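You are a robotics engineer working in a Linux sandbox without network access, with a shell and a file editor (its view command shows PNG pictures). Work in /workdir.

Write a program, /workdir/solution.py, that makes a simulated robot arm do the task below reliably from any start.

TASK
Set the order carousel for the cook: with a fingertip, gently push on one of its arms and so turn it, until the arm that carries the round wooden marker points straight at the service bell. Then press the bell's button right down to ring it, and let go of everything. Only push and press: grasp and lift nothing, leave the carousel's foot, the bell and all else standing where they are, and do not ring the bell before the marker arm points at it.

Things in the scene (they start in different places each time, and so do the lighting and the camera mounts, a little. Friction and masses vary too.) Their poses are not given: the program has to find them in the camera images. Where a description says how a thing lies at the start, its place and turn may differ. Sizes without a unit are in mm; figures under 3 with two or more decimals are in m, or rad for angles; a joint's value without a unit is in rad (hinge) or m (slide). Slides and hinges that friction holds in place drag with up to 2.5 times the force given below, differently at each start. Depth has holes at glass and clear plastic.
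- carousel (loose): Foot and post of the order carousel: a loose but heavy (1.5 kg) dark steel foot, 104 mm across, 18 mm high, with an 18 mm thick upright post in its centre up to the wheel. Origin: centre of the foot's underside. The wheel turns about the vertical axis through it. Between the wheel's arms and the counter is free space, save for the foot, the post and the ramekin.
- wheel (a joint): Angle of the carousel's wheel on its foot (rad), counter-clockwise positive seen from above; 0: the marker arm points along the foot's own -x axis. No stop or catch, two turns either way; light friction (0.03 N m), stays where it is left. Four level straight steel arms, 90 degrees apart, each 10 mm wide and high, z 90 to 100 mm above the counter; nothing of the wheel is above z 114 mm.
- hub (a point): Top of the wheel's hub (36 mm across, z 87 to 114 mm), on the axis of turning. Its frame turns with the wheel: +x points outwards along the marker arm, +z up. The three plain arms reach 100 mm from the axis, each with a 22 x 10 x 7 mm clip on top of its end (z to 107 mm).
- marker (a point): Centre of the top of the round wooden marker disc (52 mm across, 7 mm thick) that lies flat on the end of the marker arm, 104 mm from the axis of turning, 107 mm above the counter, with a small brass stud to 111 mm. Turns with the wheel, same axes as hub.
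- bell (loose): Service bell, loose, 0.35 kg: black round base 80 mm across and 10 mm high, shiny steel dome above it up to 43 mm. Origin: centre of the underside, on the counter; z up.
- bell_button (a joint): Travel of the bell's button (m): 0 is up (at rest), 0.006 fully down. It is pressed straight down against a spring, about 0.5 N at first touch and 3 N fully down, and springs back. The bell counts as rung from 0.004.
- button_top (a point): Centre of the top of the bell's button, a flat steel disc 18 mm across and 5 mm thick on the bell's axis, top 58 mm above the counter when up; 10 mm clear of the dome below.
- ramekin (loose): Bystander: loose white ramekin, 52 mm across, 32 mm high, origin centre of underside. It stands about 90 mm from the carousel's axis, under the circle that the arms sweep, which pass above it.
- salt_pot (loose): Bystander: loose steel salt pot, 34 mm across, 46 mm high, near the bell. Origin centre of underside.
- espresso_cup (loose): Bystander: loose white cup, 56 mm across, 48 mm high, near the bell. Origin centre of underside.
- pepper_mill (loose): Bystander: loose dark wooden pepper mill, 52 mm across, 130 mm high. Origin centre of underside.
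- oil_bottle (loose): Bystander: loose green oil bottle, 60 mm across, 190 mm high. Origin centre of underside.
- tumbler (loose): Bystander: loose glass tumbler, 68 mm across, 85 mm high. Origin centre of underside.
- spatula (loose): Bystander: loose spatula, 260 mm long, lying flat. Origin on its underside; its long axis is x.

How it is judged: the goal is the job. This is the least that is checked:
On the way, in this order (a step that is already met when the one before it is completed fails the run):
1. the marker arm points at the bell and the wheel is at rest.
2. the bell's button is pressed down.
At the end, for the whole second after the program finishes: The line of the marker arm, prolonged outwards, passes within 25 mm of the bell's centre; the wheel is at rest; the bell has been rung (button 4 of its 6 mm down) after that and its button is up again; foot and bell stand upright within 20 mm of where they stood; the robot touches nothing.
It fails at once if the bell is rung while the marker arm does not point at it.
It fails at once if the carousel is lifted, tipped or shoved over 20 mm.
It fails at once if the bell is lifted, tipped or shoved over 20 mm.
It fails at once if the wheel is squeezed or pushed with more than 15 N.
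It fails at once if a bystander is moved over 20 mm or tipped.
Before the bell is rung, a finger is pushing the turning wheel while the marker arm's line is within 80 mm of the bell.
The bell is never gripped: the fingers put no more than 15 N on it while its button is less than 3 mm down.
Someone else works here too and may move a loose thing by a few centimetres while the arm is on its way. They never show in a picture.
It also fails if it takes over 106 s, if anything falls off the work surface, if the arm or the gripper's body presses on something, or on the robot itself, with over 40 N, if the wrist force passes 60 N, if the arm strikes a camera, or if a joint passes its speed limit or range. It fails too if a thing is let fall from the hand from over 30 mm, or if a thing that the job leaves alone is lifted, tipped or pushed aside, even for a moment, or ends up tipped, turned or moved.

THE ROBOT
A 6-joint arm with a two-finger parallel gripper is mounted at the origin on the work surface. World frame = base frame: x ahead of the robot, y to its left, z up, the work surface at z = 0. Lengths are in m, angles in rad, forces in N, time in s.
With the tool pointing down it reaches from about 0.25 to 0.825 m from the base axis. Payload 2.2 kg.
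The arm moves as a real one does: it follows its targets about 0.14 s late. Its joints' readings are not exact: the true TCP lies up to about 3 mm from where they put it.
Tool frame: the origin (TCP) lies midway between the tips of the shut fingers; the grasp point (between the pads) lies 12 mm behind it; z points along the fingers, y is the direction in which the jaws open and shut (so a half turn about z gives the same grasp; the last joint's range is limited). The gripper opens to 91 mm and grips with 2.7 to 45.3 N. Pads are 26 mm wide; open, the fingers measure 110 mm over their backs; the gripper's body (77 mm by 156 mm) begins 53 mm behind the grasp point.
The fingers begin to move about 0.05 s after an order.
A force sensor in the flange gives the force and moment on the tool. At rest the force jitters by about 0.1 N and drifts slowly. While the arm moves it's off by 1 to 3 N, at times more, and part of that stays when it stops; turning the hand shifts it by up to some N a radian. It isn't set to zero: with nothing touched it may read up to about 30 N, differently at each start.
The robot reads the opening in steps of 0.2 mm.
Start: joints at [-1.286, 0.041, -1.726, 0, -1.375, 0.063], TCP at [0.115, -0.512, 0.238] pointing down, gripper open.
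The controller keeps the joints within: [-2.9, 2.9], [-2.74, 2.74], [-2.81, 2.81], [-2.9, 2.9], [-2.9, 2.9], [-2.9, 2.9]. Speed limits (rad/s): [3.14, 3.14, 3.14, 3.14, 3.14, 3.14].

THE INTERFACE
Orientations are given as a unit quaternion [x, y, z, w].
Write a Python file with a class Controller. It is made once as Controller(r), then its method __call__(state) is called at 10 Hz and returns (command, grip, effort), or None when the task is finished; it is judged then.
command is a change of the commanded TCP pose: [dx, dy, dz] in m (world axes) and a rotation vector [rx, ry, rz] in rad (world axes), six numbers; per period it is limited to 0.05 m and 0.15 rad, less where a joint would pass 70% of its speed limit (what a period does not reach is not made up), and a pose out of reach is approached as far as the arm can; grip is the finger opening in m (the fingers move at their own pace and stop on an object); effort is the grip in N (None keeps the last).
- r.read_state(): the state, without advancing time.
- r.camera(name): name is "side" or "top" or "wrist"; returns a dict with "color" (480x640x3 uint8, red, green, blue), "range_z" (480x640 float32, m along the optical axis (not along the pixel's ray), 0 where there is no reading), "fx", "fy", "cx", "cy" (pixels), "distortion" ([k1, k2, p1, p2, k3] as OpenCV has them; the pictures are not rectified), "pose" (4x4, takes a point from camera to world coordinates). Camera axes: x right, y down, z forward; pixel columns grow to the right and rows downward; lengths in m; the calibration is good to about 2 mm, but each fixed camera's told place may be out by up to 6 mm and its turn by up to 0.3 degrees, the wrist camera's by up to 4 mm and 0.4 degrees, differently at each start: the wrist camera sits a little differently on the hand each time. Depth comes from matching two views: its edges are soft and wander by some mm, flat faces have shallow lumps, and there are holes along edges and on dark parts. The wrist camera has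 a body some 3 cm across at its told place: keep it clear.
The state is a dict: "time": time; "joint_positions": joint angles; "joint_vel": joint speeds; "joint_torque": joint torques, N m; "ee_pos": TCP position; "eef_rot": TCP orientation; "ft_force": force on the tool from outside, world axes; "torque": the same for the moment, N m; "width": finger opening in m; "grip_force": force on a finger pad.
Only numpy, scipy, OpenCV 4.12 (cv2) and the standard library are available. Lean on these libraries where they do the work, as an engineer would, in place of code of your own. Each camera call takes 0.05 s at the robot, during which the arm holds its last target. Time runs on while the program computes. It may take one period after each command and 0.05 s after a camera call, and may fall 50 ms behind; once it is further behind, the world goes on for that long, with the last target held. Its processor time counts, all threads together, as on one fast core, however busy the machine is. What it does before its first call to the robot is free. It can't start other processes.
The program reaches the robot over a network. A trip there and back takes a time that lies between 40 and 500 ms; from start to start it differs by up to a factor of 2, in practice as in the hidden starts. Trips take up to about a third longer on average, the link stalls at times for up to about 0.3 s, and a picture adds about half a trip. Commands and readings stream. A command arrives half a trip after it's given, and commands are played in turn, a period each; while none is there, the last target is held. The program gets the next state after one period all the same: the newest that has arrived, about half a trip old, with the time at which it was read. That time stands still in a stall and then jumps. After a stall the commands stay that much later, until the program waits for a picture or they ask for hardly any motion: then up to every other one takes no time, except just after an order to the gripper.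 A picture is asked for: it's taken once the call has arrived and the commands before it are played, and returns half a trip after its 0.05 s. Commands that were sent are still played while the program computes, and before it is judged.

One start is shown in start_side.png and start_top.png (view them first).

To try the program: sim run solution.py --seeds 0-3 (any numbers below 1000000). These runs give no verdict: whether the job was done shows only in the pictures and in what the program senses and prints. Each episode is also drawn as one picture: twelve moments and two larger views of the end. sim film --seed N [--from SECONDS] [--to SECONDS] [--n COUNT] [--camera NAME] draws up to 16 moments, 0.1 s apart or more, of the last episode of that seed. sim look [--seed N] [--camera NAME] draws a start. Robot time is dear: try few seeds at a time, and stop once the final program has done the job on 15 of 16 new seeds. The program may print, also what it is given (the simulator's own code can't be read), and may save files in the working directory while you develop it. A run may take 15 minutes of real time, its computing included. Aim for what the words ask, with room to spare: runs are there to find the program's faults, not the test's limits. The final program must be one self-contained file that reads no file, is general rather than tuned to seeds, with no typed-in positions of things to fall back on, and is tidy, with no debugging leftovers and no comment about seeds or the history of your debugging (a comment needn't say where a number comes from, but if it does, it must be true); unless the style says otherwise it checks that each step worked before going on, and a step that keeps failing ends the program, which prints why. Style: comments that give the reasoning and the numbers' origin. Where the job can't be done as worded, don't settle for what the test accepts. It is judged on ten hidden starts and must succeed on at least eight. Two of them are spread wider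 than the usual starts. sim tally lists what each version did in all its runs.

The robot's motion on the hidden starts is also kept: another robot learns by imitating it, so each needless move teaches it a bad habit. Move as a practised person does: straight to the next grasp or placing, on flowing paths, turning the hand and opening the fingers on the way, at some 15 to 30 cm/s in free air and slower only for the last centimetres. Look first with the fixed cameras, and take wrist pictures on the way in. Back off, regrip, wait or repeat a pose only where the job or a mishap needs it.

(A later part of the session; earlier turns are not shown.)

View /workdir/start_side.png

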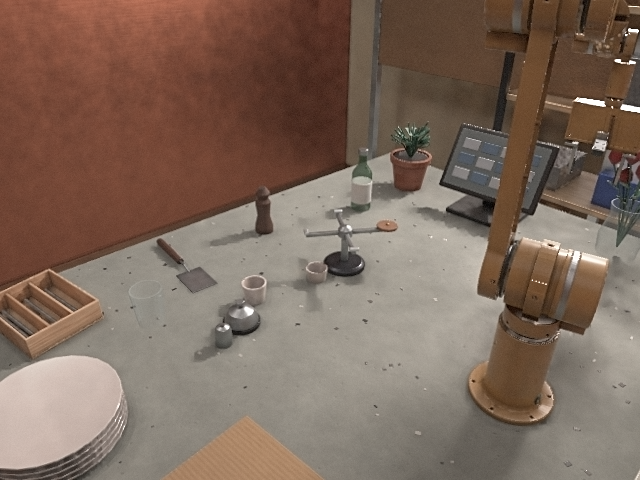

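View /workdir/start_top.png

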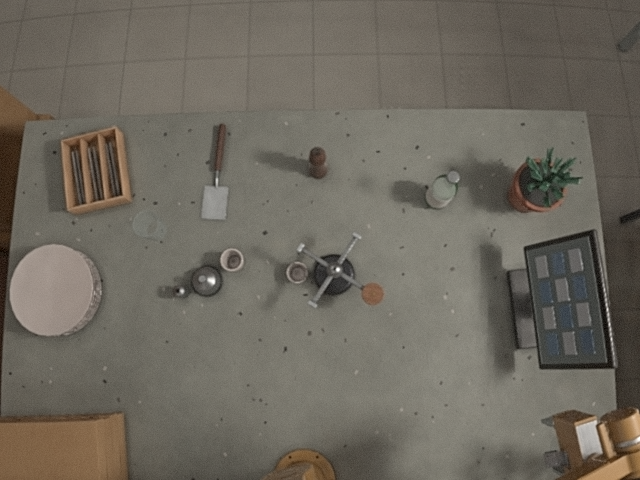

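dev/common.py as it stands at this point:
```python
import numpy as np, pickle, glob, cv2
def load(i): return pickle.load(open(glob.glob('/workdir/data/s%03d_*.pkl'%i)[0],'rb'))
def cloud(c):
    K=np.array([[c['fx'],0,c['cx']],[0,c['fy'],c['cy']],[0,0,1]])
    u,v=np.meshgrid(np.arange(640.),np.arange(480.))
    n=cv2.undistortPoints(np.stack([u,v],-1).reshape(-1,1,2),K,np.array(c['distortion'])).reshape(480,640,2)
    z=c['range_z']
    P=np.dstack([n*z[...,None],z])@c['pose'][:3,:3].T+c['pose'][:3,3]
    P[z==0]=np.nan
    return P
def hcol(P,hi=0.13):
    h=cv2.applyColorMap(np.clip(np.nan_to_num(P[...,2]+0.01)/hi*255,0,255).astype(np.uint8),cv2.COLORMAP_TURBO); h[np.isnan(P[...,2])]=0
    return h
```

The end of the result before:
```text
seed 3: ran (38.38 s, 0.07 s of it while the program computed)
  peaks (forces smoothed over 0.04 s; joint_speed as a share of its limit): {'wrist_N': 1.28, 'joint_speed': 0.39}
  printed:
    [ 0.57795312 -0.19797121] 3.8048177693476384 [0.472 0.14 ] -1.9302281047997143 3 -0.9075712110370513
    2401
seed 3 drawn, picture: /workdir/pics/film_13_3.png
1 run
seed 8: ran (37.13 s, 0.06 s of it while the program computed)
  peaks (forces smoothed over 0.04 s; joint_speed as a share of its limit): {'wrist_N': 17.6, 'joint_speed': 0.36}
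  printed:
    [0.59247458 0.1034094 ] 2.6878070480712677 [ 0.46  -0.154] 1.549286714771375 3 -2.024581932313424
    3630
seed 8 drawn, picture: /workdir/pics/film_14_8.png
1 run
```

```bash
cd /workdir/dev; cat > v4.py <<'E'
from common import *
np.set_printoptions(precision=4,suppress=True,linewidth=170)
for f in ('2401','3630'):
    log,pics=pickle.load(open('ex_%s.pkl'%f,'rb'))
    ks=['1wrist','2wrist','3wrist','4wrist','5wrist','6wrist','3top','3side','5side']
    ims=[pics[k][0]['color'][...,::-1] for k in ks]
    cv2.imwrite('../pics/e%s.png'%f,np.vstack([np.hstack(ims[i*3:i*3+3]) for i in range(3)]))
    for k in ks[:6]: print(k,pics[k][1]['ee_pos'],pics[k][2],pics[k][1]['width'])
    for p,y,s in (log[::6] if f=='3630' else [])[:27]+log[-105:][::(1 if f=='3630' else 3)]: print(round(s['time'],2),p,s['ee_pos']-p,s['ft_force'].round(2))
E
python3 v4.py
```

View /workdir/pics/e2401.png

View /workdir/pics/e3630.png

```text
1wrist [ 0.5133 -0.1736  0.2009] [ 0.5134 -0.173   0.2   ] 0.00047
2wrist [ 0.5136 -0.1732  0.086 ] [ 0.5134 -0.173   0.085 ] 0.00047
3wrist [ 0.638  -0.165   0.0842] [ 0.639  -0.1652  0.085 ] 0.00047
4wrist [ 0.6353 -0.1596  0.1506] [ 0.6354 -0.1593  0.15  ] 0.00047
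5wrist [0.4803 0.1004 0.0995] [0.472 0.14  0.1  ] 0.00047
6wrist [0.4801 0.1003 0.043 ] [0.472  0.14   0.0438] 0.00047
24.77 [0.472 0.14  0.066] [ 0.0081 -0.0396  0.0014] [ 2.48 -2.72  0.22]
25.07 [0.472 0.14  0.066] [ 0.0083 -0.0396 -0.0006] [ 2.4  -1.96  0.11]
25.37 [0.472  0.14   0.0657] [ 0.0083 -0.0396 -0.0003] [ 2.45 -1.85  0.38]
25.68 [0.472  0.14   0.0648] [ 0.0083 -0.0396  0.0006] [ 2.4  -2.04  0.32]
25.96 [0.472  0.14   0.0639] [ 0.0083 -0.0396  0.0015] [ 2.21 -2.24  0.14]
26.25 [0.472 0.14  0.063] [ 0.0084 -0.0396  0.0013] [ 2.35 -1.86  0.21]
26.53 [0.472  0.14   0.0621] [ 0.008  -0.0395  0.0011] [ 2.59 -1.82  0.17]
26.82 [0.472  0.14   0.0612] [ 0.0083 -0.0394  0.0014] [ 2.5  -2.3   0.17]
27.15 [0.472  0.14   0.0603] [ 0.0084 -0.0394  0.0014] [ 2.71 -2.54  0.1 ]
27.43 [0.472  0.14   0.0594] [ 0.008  -0.0396  0.0012] [ 2.14 -2.62 -0.25]
27.76 [0.472  0.14   0.0585] [ 0.0083 -0.0395  0.0013] [ 2.31 -2.94 -0.22]
28.07 [0.472  0.14   0.0576] [ 0.0083 -0.0395  0.0013] [ 2.25 -3.03 -0.1 ]
28.32 [0.472  0.14   0.0567] [ 0.008  -0.0396  0.0012] [ 2.4  -2.78  0.24]
28.65 [0.472  0.14   0.0558] [ 0.0083 -0.0395  0.0013] [ 2.55 -2.51 -0.11]
28.97 [0.472  0.14   0.0549] [ 0.0086 -0.0395  0.0015] [ 2.9  -2.38  0.08]
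29.27 [0.472 0.14  0.054] [ 0.008  -0.0397  0.001 ] [ 2.37 -2.17  0.37]
29.48 [0.472  0.14   0.0531] [ 0.0082 -0.0396  0.0015] [ 2.53 -1.88  0.49]
29.87 [0.472  0.14   0.0522] [ 0.0086 -0.0396  0.0015] [ 2.65 -1.85  0.75]
30.15 [0.472  0.14   0.0513] [ 0.008  -0.0397  0.0011] [ 2.58 -2.13  0.86]
30.38 [0.472  0.14   0.0504] [ 0.0082 -0.0397  0.0014] [ 2.88 -2.42  0.5 ]
30.77 [0.472  0.14   0.0495] [ 0.0086 -0.0396  0.0014] [ 2.63 -2.23  0.68]
31.05 [0.472  0.14   0.0486] [ 0.0079 -0.0398  0.001 ] [ 2.66 -2.16  0.64]
31.35 [0.472  0.14   0.0477] [ 0.0082 -0.0398  0.0012] [ 2.45 -2.29  0.36]
31.62 [0.472  0.14   0.0468] [ 0.0084 -0.0397  0.0015] [ 2.52 -2.14  0.53]
31.96 [0.472  0.14   0.0459] [ 0.0082 -0.0396  0.0012] [ 2.99 -2.36 -0.02]
32.25 [0.472 0.14  0.045] [ 0.008  -0.0396  0.0011] [ 2.68 -1.94  0.02]
32.56 [0.472  0.14   0.0441] [ 0.0083 -0.0396  0.0013] [ 2.28 -2.34  0.13]
32.84 [0.472  0.14   0.0438] [ 0.0086 -0.0395  0.001 ] [ 2.27 -2.27  0.47]
33.16 [0.472  0.14   0.0438] [ 0.0079 -0.0397 -0.0005] [ 2.67 -1.97  0.5 ]
33.37 [0.472  0.14   0.0438] [ 0.008  -0.0397 -0.0008] [ 2.73 -1.77  0.57]
35.13 [0.472  0.14   0.0459] [ 0.0081 -0.0397 -0.0029] [ 2.66 -1.93  0.29]
35.43 [0.472  0.14   0.0706] [ 0.0081 -0.0397 -0.0276] [ 2.49 -1.8   0.36]
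35.72 [0.472  0.14   0.1035] [ 0.0081 -0.0397 -0.0605] [ 2.68 -1.8   0.51]
36.05 [0.472 0.14  0.12 ] [ 0.0053 -0.0398 -0.0574] [ 2.59 -2.76 -0.39]
36.38 [0.472 0.14  0.12 ] [ 0.0083 -0.0391 -0.0198] [ 2.67 -1.56 -0.27]
1wrist [0.6502 0.1409 0.2006] [0.6505 0.1412 0.2   ] 0.00047
2wrist [0.6506 0.1412 0.086 ] [0.6505 0.1412 0.085 ] 0.00047
3wrist [0.5376 0.1459 0.0846] [0.538  0.1461 0.085 ] 0.00047
4wrist [0.5425 0.1508 0.1507] [0.5425 0.1513 0.15  ] 0.00047
5wrist [ 0.4601 -0.1545  0.1009] [ 0.46  -0.154  0.1  ] 0.00047
6wrist [ 0.4605 -0.1544  0.0521] [ 0.46   -0.154   0.0492] 0.00047
0.0 [ 0.1154 -0.5117  0.2376] [0. 0. 0.] [-0.22 -0.13  3.86]
2.08 [ 0.1479 -0.4721  0.2353] [-0.0325 -0.0397  0.0025] [-0.01 -0.44  3.78]
2.67 [ 0.231  -0.3707  0.2295] [-0.0927 -0.1137  0.008 ] [-0.43 -0.45  3.83]
3.28 [ 0.3429 -0.2341  0.2216] [-0.1448 -0.1781  0.0112] [-1.49  1.04  2.49]
3.88 [ 0.4621 -0.0886  0.2132] [-0.1593 -0.1968  0.0124] [-0.93  0.75  3.5 ]
4.49 [0.5669 0.0392 0.2059] [-0.1488 -0.176   0.0086] [-2.97  2.07  4.07]
5.09 [0.6355 0.123  0.2011] [-0.1062 -0.1245  0.0062] [-4.55  4.68  3.81]
7.99 [0.6505 0.1412 0.1944] [ 0.     -0.0001  0.0064] [-3.26  6.25  3.97]
8.64 [0.6505 0.1412 0.1368] [0.0013 0.0002 0.0622] [-3.42  6.32  4.4 ]
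9.23 [0.6505 0.1412 0.0865] [ 0.0001 -0.0001  0.0607] [-3.3   6.67  3.47]
11.43 [0.6419 0.1519 0.085 ] [ 0.0087 -0.0107  0.001 ] [-3.73  6.54  4.05]
11.98 [0.6071 0.1711 0.085 ] [ 0.0375 -0.0269 -0.0041] [-2.27  5.82  4.29]
12.61 [0.5625 0.1658 0.085 ] [ 0.0517 -0.0004 -0.0038] [-0.48  2.82  3.47]
13.22 [0.5395 0.1479 0.085 ] [ 0.0282  0.017  -0.0034] [3.33 1.23 2.5 ]
16.14 [0.542  0.1508 0.085 ] [-0.004  -0.005   0.0007] [ 6.5  -0.36  3.04]
16.77 [0.5425 0.1513 0.1175] [-0.0011 -0.0035 -0.0319] [ 4.61 -0.03  3.72]
18.15 [0.5419 0.1491 0.15  ] [0.0006 0.0017 0.0007] [ 5.62 -0.77  3.4 ]
18.75 [0.5193 0.0653 0.15  ] [0.0242 0.0841 0.0038] [ 5.12 -0.36  3.33]
19.34 [ 0.4832 -0.068   0.15  ] [0.0387 0.1413 0.0013] [ 6.49 -0.45  4.43]
19.95 [ 0.4606 -0.1518  0.15  ] [0.0252 0.0923 0.0013] [4.77 0.1  4.24]
20.52 [ 0.46  -0.154  0.125] [0.0013 0.0063 0.0263] [ 4.59 -0.87  3.14]
23.59 [ 0.46  -0.154  0.099] [ 0.0001 -0.0006  0.0019] [ 4.82 -1.13  4.63]
24.24 [ 0.46   -0.154   0.0733] [-0.0001 -0.0005  0.0268] [ 4.76 -0.8   3.94]
24.82 [ 0.46  -0.154  0.066] [-0.0001 -0.0005  0.014 ] [ 5.21 -1.29  4.39]
25.47 [ 0.46  -0.154  0.066] [ 0.0001 -0.0005  0.0009] [ 5.22 -0.86  4.29]
26.02 [ 0.46   -0.154   0.0645] [ 0.0001 -0.0003  0.0024] [ 5.43 -0.95  4.41]
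26.67 [ 0.46   -0.154   0.0627] [-0.0002 -0.0002  0.0027] [ 5.02 -0.58  4.21]
20.69 [ 0.46   -0.154   0.1108] [-0.0004  0.0004  0.0404] [5.17 0.06 3.41]
20.85 [ 0.46   -0.154   0.1052] [ 0.0014 -0.0005  0.0443] [ 5.14 -0.56  4.94]
20.9 [ 0.46   -0.154   0.1014] [ 0.0016 -0.0006  0.0459] [ 5.72 -0.38  4.61]
20.97 [ 0.46  -0.154  0.1  ] [ 0.001  -0.0004  0.0436] [ 5.18 -1.09  4.17]
23.59 [ 0.46  -0.154  0.099] [ 0.0001 -0.0006  0.0019] [ 4.82 -1.13  4.63]
23.77 [ 0.46   -0.154   0.0965] [ 0.0001 -0.0005  0.0045] [ 4.82 -1.13  4.53]
23.9 [ 0.46   -0.154   0.0927] [ 0.0001 -0.0005  0.0083] [ 4.92 -1.03  4.51]
23.97 [ 0.46  -0.154  0.088] [ 0.0001 -0.0006  0.0129] [ 4.65 -1.15  4.61]
24.07 [ 0.46  -0.154  0.083] [ 0.0001 -0.0005  0.0179] [ 4.88 -1.06  4.54]
24.17 [ 0.46  -0.154  0.078] [ 0.0001 -0.0005  0.0229] [ 4.86 -1.22  4.76]
24.24 [ 0.46   -0.154   0.0733] [-0.0001 -0.0005  0.0268] [ 4.76 -0.8   3.94]
24.29 [ 0.46   -0.154   0.0695] [-0.0003 -0.0004  0.03  ] [ 5.14 -0.69  4.38]
24.5 [ 0.46  -0.154  0.067] [-0.     -0.0005  0.0281] [ 5.21 -0.57  4.51]
24.59 [ 0.46  -0.154  0.066] [-0.     -0.0005  0.0253] [ 5.17 -1.03  4.22]
24.66 [ 0.46  -0.154  0.066] [-0.     -0.0005  0.0222] [ 5.6  -1.22  3.79]
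24.73 [ 0.46  -0.154  0.066] [-0.0001 -0.0005  0.0185] [ 5.13 -0.87  3.65]
24.82 [ 0.46  -0.154  0.066] [-0.0001 -0.0005  0.014 ] [ 5.21 -1.29  4.39]
24.93 [ 0.46  -0.154  0.066] [-0.0001 -0.0005  0.0093] [ 5.3  -0.9   4.02]
25.08 [ 0.46  -0.154  0.066] [-0.0001 -0.0005  0.0037] [ 5.66 -0.52  3.81]
25.09 [ 0.46  -0.154  0.066] [-0.0001 -0.0005  0.0035] [ 5.71 -0.65  3.81]
25.19 [ 0.46  -0.154  0.066] [-0.0001 -0.0005  0.0016] [ 5.28 -0.85  4.22]
25.37 [ 0.46  -0.154  0.066] [ 0.0001 -0.0005  0.0009] [ 5.35 -0.91  4.38]
25.47 [ 0.46  -0.154  0.066] [ 0.0001 -0.0005  0.0009] [ 5.22 -0.86  4.29]
25.6 [ 0.46  -0.154  0.066] [ 0.0001 -0.0005  0.0009] [ 5.34 -0.9   4.3 ]
25.63 [ 0.46   -0.154   0.0657] [ 0.0001 -0.0005  0.0012] [ 5.41 -0.96  4.26]
25.73 [ 0.46   -0.154   0.0654] [ 0.0001 -0.0005  0.0015] [ 5.1  -1.03  4.39]
25.82 [ 0.46   -0.154   0.0651] [ 0.0001 -0.0005  0.0018] [ 5.33 -1.06  4.2 ]
25.93 [ 0.46   -0.154   0.0648] [ 0.0001 -0.0004  0.0021] [ 5.04 -0.75  4.25]
26.02 [ 0.46   -0.154   0.0645] [ 0.0001 -0.0003  0.0024] [ 5.43 -0.95  4.41]
26.06 [ 0.46   -0.154   0.0642] [ 0.0001 -0.0003  0.0027] [ 5.19 -1.06  4.65]
26.27 [ 0.46   -0.154   0.0639] [ 0.0001 -0.0003  0.003 ] [ 5.32 -1.07  4.55]
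26.4 [ 0.46   -0.154   0.0636] [ 0.0002 -0.0003  0.0032] [ 5.14 -0.89  4.48]
26.49 [ 0.46   -0.154   0.0633] [ 0.0004 -0.0004  0.0031] [ 5.35 -0.52  4.33]
26.59 [ 0.46  -0.154  0.063] [ 0.0004 -0.0004  0.0031] [ 5.33 -0.87  4.42]
26.67 [ 0.46   -0.154   0.0627] [-0.0002 -0.0002  0.0027] [ 5.02 -0.58  4.21]
26.79 [ 0.46   -0.154   0.0624] [-0.0003 -0.0002  0.0026] [ 4.85 -0.66  4.03]
26.89 [ 0.46   -0.154   0.0621] [-0.0002 -0.0002  0.0027] [ 4.97 -0.59  4.19]
26.94 [ 0.46   -0.154   0.0618] [-0.0001 -0.0002  0.0029] [ 4.88 -0.86  4.1 ]
27.07 [ 0.46   -0.154   0.0615] [ 0.     -0.0003  0.0029] [ 4.78 -0.95  4.08]
27.17 [ 0.46   -0.154   0.0612] [ 0.0001 -0.0003  0.003 ] [ 4.99 -0.77  4.29]
27.26 [ 0.46   -0.154   0.0609] [ 0.0002 -0.0003  0.0031] [ 4.73 -0.75  4.24]
27.38 [ 0.46   -0.154   0.0606] [ 0.0004 -0.0004  0.0032] [ 4.98 -0.68  4.04]
27.46 [ 0.46   -0.154   0.0603] [ 0.0005 -0.0004  0.0033] [ 5.1  -0.85  4.03]
27.56 [ 0.46  -0.154  0.06 ] [-0.0001 -0.0002  0.0029] [ 5.28 -0.65  4.09]
27.59 [ 0.46   -0.154   0.0597] [-0.0002 -0.0002  0.003 ] [ 5.05 -0.93  3.95]
27.69 [ 0.46   -0.154   0.0594] [-0.0002 -0.0002  0.0029] [ 5.41 -0.68  4.16]
27.87 [ 0.46   -0.154   0.0591] [-0.0001 -0.0002  0.0029] [ 5.33 -0.89  4.5 ]
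27.94 [ 0.46   -0.154   0.0588] [ 0.     -0.0003  0.003 ] [ 5.18 -0.89  4.33]
28.1 [ 0.46   -0.154   0.0585] [ 0.0002 -0.0003  0.003 ] [ 5.07 -1.11  4.37]
28.18 [ 0.46   -0.154   0.0582] [ 0.0003 -0.0003  0.0031] [ 5.03 -1.03  4.08]
28.28 [ 0.46   -0.154   0.0579] [ 0.0003 -0.0006  0.0032] [ 4.92 -0.78  4.12]
28.36 [ 0.46   -0.154   0.0576] [ 0.0004 -0.0007  0.0033] [ 4.8  -0.88  4.26]
28.47 [ 0.46   -0.154   0.0573] [-0.0002 -0.0005  0.0028] [ 5.17 -1.26  4.11]
28.57 [ 0.46  -0.154  0.057] [-0.0002 -0.0003  0.0027] [ 5.24 -0.95  4.02]
28.68 [ 0.46   -0.154   0.0567] [-0.0001 -0.0002  0.0028] [ 4.98 -0.78  4.28]
28.79 [ 0.46   -0.154   0.0564] [ 0.     -0.0002  0.0029] [ 4.97 -1.04  4.21]
28.88 [ 0.46   -0.154   0.0561] [ 0.0001 -0.0003  0.003 ] [ 4.94 -0.92  4.16]
28.98 [ 0.46   -0.154   0.0558] [ 0.0002 -0.0003  0.0031] [ 4.8  -0.94  4.6 ]
29.09 [ 0.46   -0.154   0.0555] [ 0.0003 -0.0003  0.0031] [ 4.61 -0.83  4.36]
29.16 [ 0.46   -0.154   0.0552] [ 0.0003 -0.0003  0.0033] [ 4.49 -1.1   4.71]
29.26 [ 0.46   -0.154   0.0549] [ 0.0004 -0.0003  0.0033] [ 4.55 -1.02  4.56]
29.38 [ 0.46   -0.154   0.0546] [ 0.0004 -0.0003  0.003 ] [ 5.72 -1.23  4.63]
29.49 [ 0.46   -0.154   0.0543] [ 0.0004 -0.0003  0.0031] [ 5.68 -1.4   4.87]
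29.59 [ 0.46  -0.154  0.054] [ 0.0004 -0.0003  0.0031] [ 5.89 -1.27  4.94]
29.68 [ 0.46   -0.154   0.0537] [ 0.0003 -0.0003  0.0031] [ 5.89 -1.69  5.24]
29.76 [ 0.46   -0.154   0.0534] [ 0.0003 -0.0003  0.0032] [ 6.11 -1.29  5.33]
29.86 [ 0.46   -0.154   0.0531] [ 0.0003 -0.0003  0.0032] [ 6.1  -1.91  5.43]
30.0 [ 0.46   -0.154   0.0528] [ 0.0003 -0.0003  0.0031] [ 6.16 -1.78  5.54]
30.1 [ 0.46   -0.154   0.0525] [ 0.0003 -0.0003  0.0031] [ 6.34 -1.51  6.07]
30.19 [ 0.46   -0.154   0.0522] [ 0.0003 -0.0003  0.0031] [ 6.4  -1.54  6.3 ]
30.3 [ 0.46   -0.154   0.0519] [ 0.0003 -0.0003  0.0031] [ 6.2  -1.74  6.42]
30.4 [ 0.46   -0.154   0.0516] [ 0.0003 -0.0003  0.0031] [ 6.95 -1.31  6.53]
30.5 [ 0.46   -0.154   0.0513] [ 0.0003 -0.0003  0.0031] [ 6.99 -1.56  6.49]
30.57 [ 0.46  -0.154  0.051] [ 0.0003 -0.0003  0.0031] [ 7.19 -1.7   6.47]
30.65 [ 0.46   -0.154   0.0507] [ 0.0003 -0.0003  0.0032] [ 7.31 -1.35  6.59]
30.75 [ 0.46   -0.154   0.0504] [ 0.0003 -0.0003  0.0032] [ 7.44 -1.54  6.67]
30.9 [ 0.46   -0.154   0.0501] [ 0.0003 -0.0003  0.003 ] [ 7.25 -1.54  6.73]
31.0 [ 0.46   -0.154   0.0498] [ 0.0003 -0.0003  0.003 ] [ 7.19 -1.6   6.94]
31.08 [ 0.46   -0.154   0.0495] [ 0.0003 -0.0003  0.0033] [ 6.78 -1.48  8.89]
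31.18 [ 0.46   -0.154   0.0492] [ 0.0003 -0.0003  0.0035] [ 6.36 -1.25 10.6 ]
31.28 [ 0.46   -0.154   0.0492] [ 0.0004 -0.0003  0.0034] [ 5.67 -0.9  12.29]
31.4 [ 0.46   -0.154   0.0492] [ 0.0004 -0.0003  0.0033] [ 4.97 -0.87 14.15]
31.49 [ 0.46   -0.154   0.0492] [ 0.0004 -0.0003  0.0032] [ 4.71 -0.79 15.6 ]
31.57 [ 0.46   -0.154   0.0492] [ 0.0004 -0.0003  0.0032] [ 4.35 -0.58 16.75]
31.68 [ 0.46   -0.154   0.0492] [ 0.0005 -0.0004  0.0031] [ 3.88 -0.09 18.6 ]
31.77 [ 0.46   -0.154   0.0492] [ 0.0005 -0.0004  0.003 ] [ 3.44  0.08 19.69]
31.79 [ 0.46   -0.154   0.0492] [ 0.0005 -0.0004  0.003 ] [ 3.4   0.05 20.09]
31.89 [ 0.46   -0.154   0.0492] [ 0.0005 -0.0004  0.0029] [ 2.94  0.07 21.  ]
32.08 [ 0.46   -0.154   0.0492] [ 0.0005 -0.0004  0.0029] [ 2.92  0.19 21.04]
32.17 [ 0.46   -0.154   0.0492] [ 0.0005 -0.0004  0.003 ] [ 2.74 -0.01 21.1 ]
33.88 [ 0.46   -0.154   0.0512] [ 0.0005 -0.0004  0.001 ] [ 2.83 -0.09 20.93]
33.98 [ 0.46   -0.154   0.0566] [ 0.0005 -0.0004 -0.0044] [ 2.76 -0.17 21.28]
34.06 [ 0.46   -0.154   0.0645] [ 0.0005 -0.0004 -0.0123] [ 2.66 -0.24 21.14]
34.14 [ 0.46   -0.154   0.0741] [ 0.0005 -0.0004 -0.022 ] [ 2.6  -0.08 20.98]
34.18 [ 0.46   -0.154   0.0846] [ 0.0005 -0.0004 -0.0325] [ 2.68 -0.1  21.2 ]
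34.39 [ 0.46   -0.154   0.0951] [ 0.0005 -0.0004 -0.0429] [ 2.69 -0.01 20.96]
34.48 [ 0.46   -0.154   0.1047] [ 0.0005 -0.0004 -0.0525] [ 2.9   0.13 20.21]
34.57 [ 0.46   -0.154   0.1126] [-0.0002 -0.0002 -0.059 ] [ 7.72 -1.48  5.98]
34.67 [ 0.46  -0.154  0.118] [-0.004   0.0008 -0.0596] [ 6.15 -0.83  3.09]
34.77 [ 0.46  -0.154  0.12 ] [-0.0058  0.0013 -0.0519] [ 4.54 -0.55  3.41]
34.89 [ 0.46  -0.154  0.12 ] [-0.0027  0.0005 -0.0371] [ 4.85 -0.33  3.64]
34.99 [ 0.46  -0.154  0.12 ] [-0.0012  0.0001 -0.0252] [ 4.71 -0.81  3.55]
35.09 [ 0.46  -0.154  0.12 ] [-0.0002 -0.0002 -0.0162] [ 5.3  -1.14  3.39]
35.17 [ 0.46  -0.154  0.12 ] [-0.0003 -0.0002 -0.0103] [ 4.6  -0.74  3.15]
35.29 [ 0.46  -0.154  0.12 ] [ 0.0001 -0.0003 -0.0032] [ 5.35 -0.85  4.28]
```

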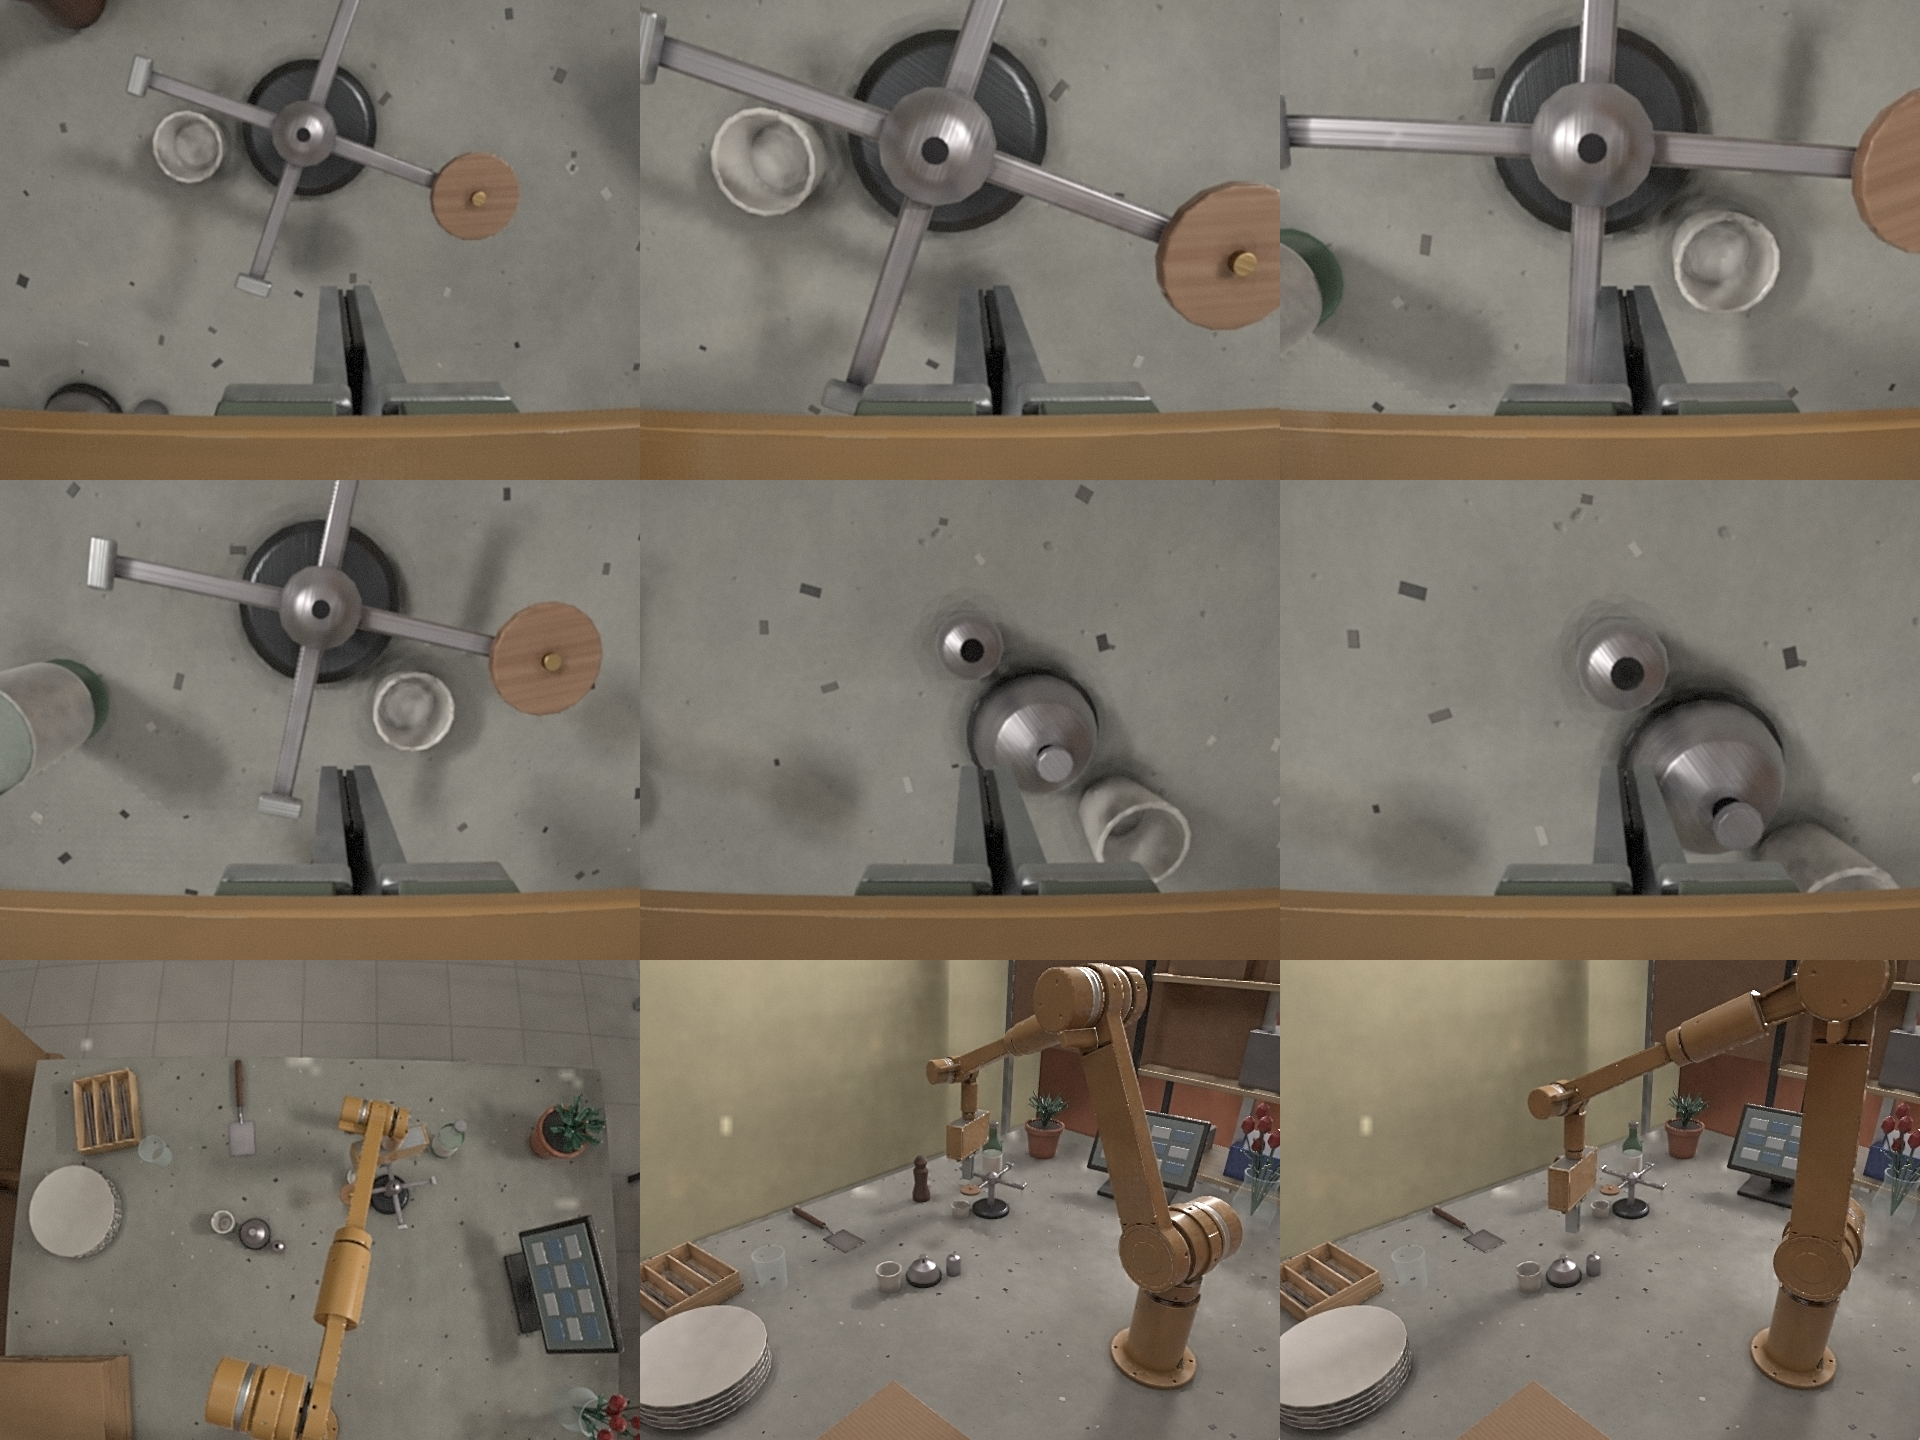

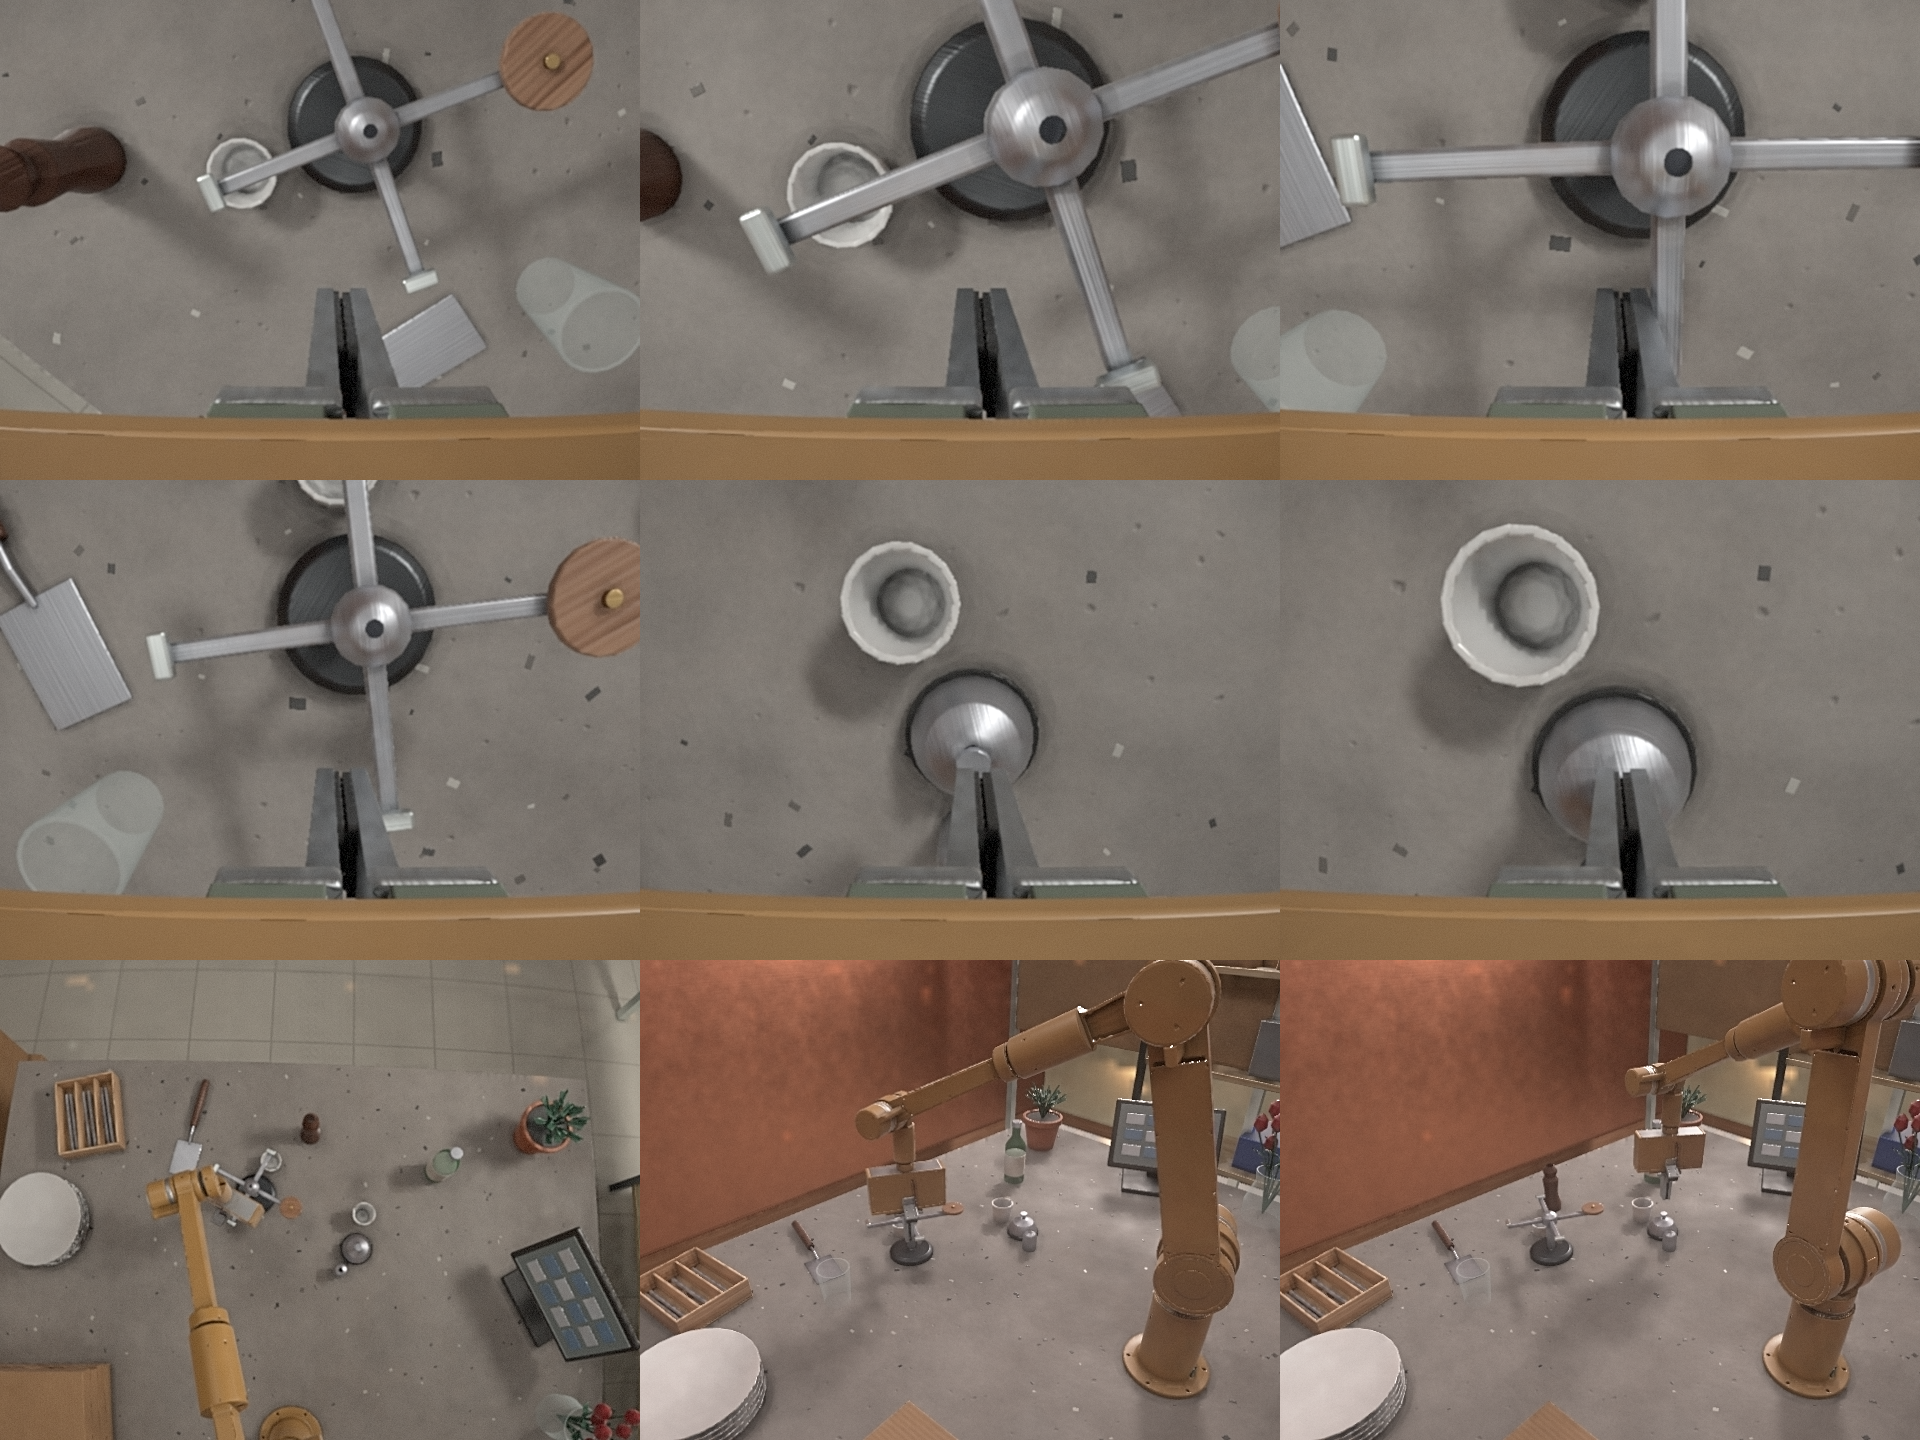

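```bash
cd /workdir/dev; cat > v5.py <<'E'
from common import *
from scipy.spatial.transform import Rotation as R
np.set_printoptions(precision=4,suppress=True,linewidth=170)
ims=[]
for f in ('2401','3630'):
    log,pics=pickle.load(open('ex_%s.pkl'%f,'rb'))
    for k in pics:
        if 'wrist' in k:
            c,s,p,y=pics[k]; M=R.from_quat(s['eef_rot']).as_matrix(); q=s['joint_positions']; e=s['ee_pos']
            print(k,M.T@(c['pose'][:3,3]-e),R.from_matrix(M.T@c['pose'][:3,:3]).as_rotvec(),q,'q6 pred',round(np.arctan2(e[1],e[0])+np.arcsin(.0335/np.hypot(*e[:2]))-np.arctan2(M[1,0],M[0,0]),3))
    c,s,p,y=pics['1wrist']; M=R.from_quat(s['eef_rot']).as_matrix(); T=(cloud(c)-s['ee_pos'])@M
    for v in (295,310,330,350,370,390,400,420,450):
        m=T[v,:,2]<0.01
        if m.any(): print(v,'y',np.nanmin(T[v,m,1]).round(4),np.nanmax(T[v,m,1]).round(4),'x,z',np.nanmedian(T[v,m],0)[[0,2]])
    ims.append(np.hstack([hcol(cloud(pics[k][0]),0.2) for k in ('1wrist','3wrist','1top')]))
    ims.append(np.hstack([cv2.resize(pics['2side'][0]['color'][130:310,200:440,::-1],(640,480),interpolation=cv2.INTER_CUBIC),pics['1top'][0]['color'][...,::-1],pics['5top'][0]['color'][...,::-1]]))
    Q=np.array([l[2]['joint_positions'] for l in log]); E=np.array([l[2]['ee_pos'] for l in log]); r=np.sqrt(E[:,0]**2+E[:,1]**2-.0335**2)
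    a=Q[:,1]; b=Q[:,1]-Q[:,2]
    print(np.linalg.lstsq(np.c_[np.sin(a),np.sin(b),np.cos(b),np.ones(len(a))],r,rcond=None)[:2],np.linalg.lstsq(np.c_[np.cos(a),np.cos(b),np.sin(b),np.ones(len(a))],E[:,2],rcond=None)[:2])
cv2.imwrite('../pics/a.png',np.vstack(ims))
E
python3 v5.py
```

View /workdir/pics/a.png

```text
0wrist [ 0.0738 -0.0084 -0.1524] [-0.2164 -0.2163  1.5593] [-1.2864  0.0416 -1.7271  0.0001 -1.3746  0.0626] q6 pred 0.064
1wrist [ 0.0732 -0.0061 -0.1524] [-0.2162 -0.2169  1.5625] [-0.265   0.1048 -1.7334 -0.0009 -1.3019  0.2929] q6 pred 0.293
2wrist [ 0.0737 -0.0084 -0.1552] [-0.2173 -0.2167  1.5589] [-0.2643  0.2164 -1.8465 -0.0009 -1.0769  0.2933] q6 pred 0.294
3wrist [ 0.0758 -0.007  -0.1485] [-0.2164 -0.2076  1.54  ] [-0.2029  0.4927 -1.4936 -0.0008 -1.1582  2.6337] q6 pred 2.634
4wrist [ 0.0738 -0.0084 -0.1487] [-0.2166 -0.2174  1.5592] [-0.1956  0.4225 -1.452  -0.0009 -1.2689  2.5424] q6 pred 2.543
5wrist [ 0.0739 -0.0082 -0.1552] [-0.216  -0.2155  1.559 ] [ 0.2394  0.0792 -1.9673  0.0613 -1.0949  2.8924] q6 pred 2.956
6wrist [ 0.0738 -0.0084 -0.1524] [-0.2164 -0.2163  1.5593] [ 0.2394  0.1602 -2.0046  0.0657 -0.9773  2.8835] q6 pred 2.956
295 y -0.0066 0.0141 x,z [ 0.0133 -0.0129]
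310 y -0.008 0.0154 x,z [ 0.0133 -0.025 ]
330 y -0.0073 0.0132 x,z [ 0.0134 -0.0387]
350 y -0.0076 0.0181 x,z [ 0.0134 -0.0498]
370 y -0.0087 0.0139 x,z [ 0.0131 -0.0591]
390 y -0.0282 0.0455 x,z [ 0.0192 -0.0761]
400 y -0.0288 0.0344 x,z [ 0.0191 -0.0792]
420 y -0.0637 0.0509 x,z [ 0.0222 -0.0896]
450 y -0.0587 0.0457 x,z [ 0.0223 -0.0968]
(array([ 0.3918,  0.5371, -0.0001, -0.0185]), array([0.0001])) (array([ 0.3809,  0.5183,  0.0132, -0.0539]), array([0.0001]))
0wrist [ 0.0738 -0.0084 -0.1524] [-0.2164 -0.2163  1.5593] [-1.2864  0.0416 -1.7271  0.0001 -1.3746  0.0626] q6 pred 0.064
1wrist [ 0.0777 -0.0088 -0.1523] [-0.217  -0.2163  1.5543] [ 0.2627  0.4152 -1.3615  0.0001 -1.3661  2.6373] q6 pred 2.638
2wrist [ 0.074  -0.0083 -0.1553] [-0.2161 -0.2153  1.5595] [ 0.2634  0.5054 -1.4721 -0.001  -1.1651  2.6377] q6 pred 2.638
3wrist [ 0.0742 -0.0084 -0.1496] [-0.2189 -0.2193  1.5819] [ 0.3245  0.255  -1.8033 -0.0009 -1.0842  0.8009] q6 pred 0.801
4wrist [ 0.0739 -0.0085 -0.1489] [-0.2153 -0.2164  1.5592] [ 0.3304  0.1976 -1.7314 -0.0019 -1.2118  0.9062] q6 pred 0.906
5wrist [ 0.0737 -0.0083 -0.155 ] [-0.2173 -0.2167  1.5593] [-0.256   0.061  -1.9877 -0.0006 -1.0913  0.3197] q6 pred 0.32
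6wrist [ 0.0738 -0.0084 -0.1524] [-0.2165 -0.2163  1.5593] [-0.2553  0.131  -2.021  -0.0009 -0.9878  0.3201] q6 pred 0.32
295 y -0.0103 0.0087 x,z [ 0.0165 -0.0096]
310 y -0.0101 0.0101 x,z [ 0.0161 -0.0212]
330 y -0.0106 0.0094 x,z [ 0.0162 -0.0354]
350 y -0.0118 0.0105 x,z [ 0.0164 -0.0472]
370 y -0.0127 0.011 x,z [ 0.0163 -0.0569]
390 y -0.0361 0.0467 x,z [ 0.0218 -0.0732]
400 y -0.0337 0.0306 x,z [ 0.0222 -0.0772]
420 y -0.0669 0.0507 x,z [ 0.0252 -0.0876]
450 y -0.0626 0.0455 x,z [ 0.0254 -0.0953]
(array([0.3892, 0.5061, 0.0032, 0.0123]), array([0.0002])) (array([ 0.3915,  0.517 ,  0.0021, -0.054 ]), array([0.]))
```

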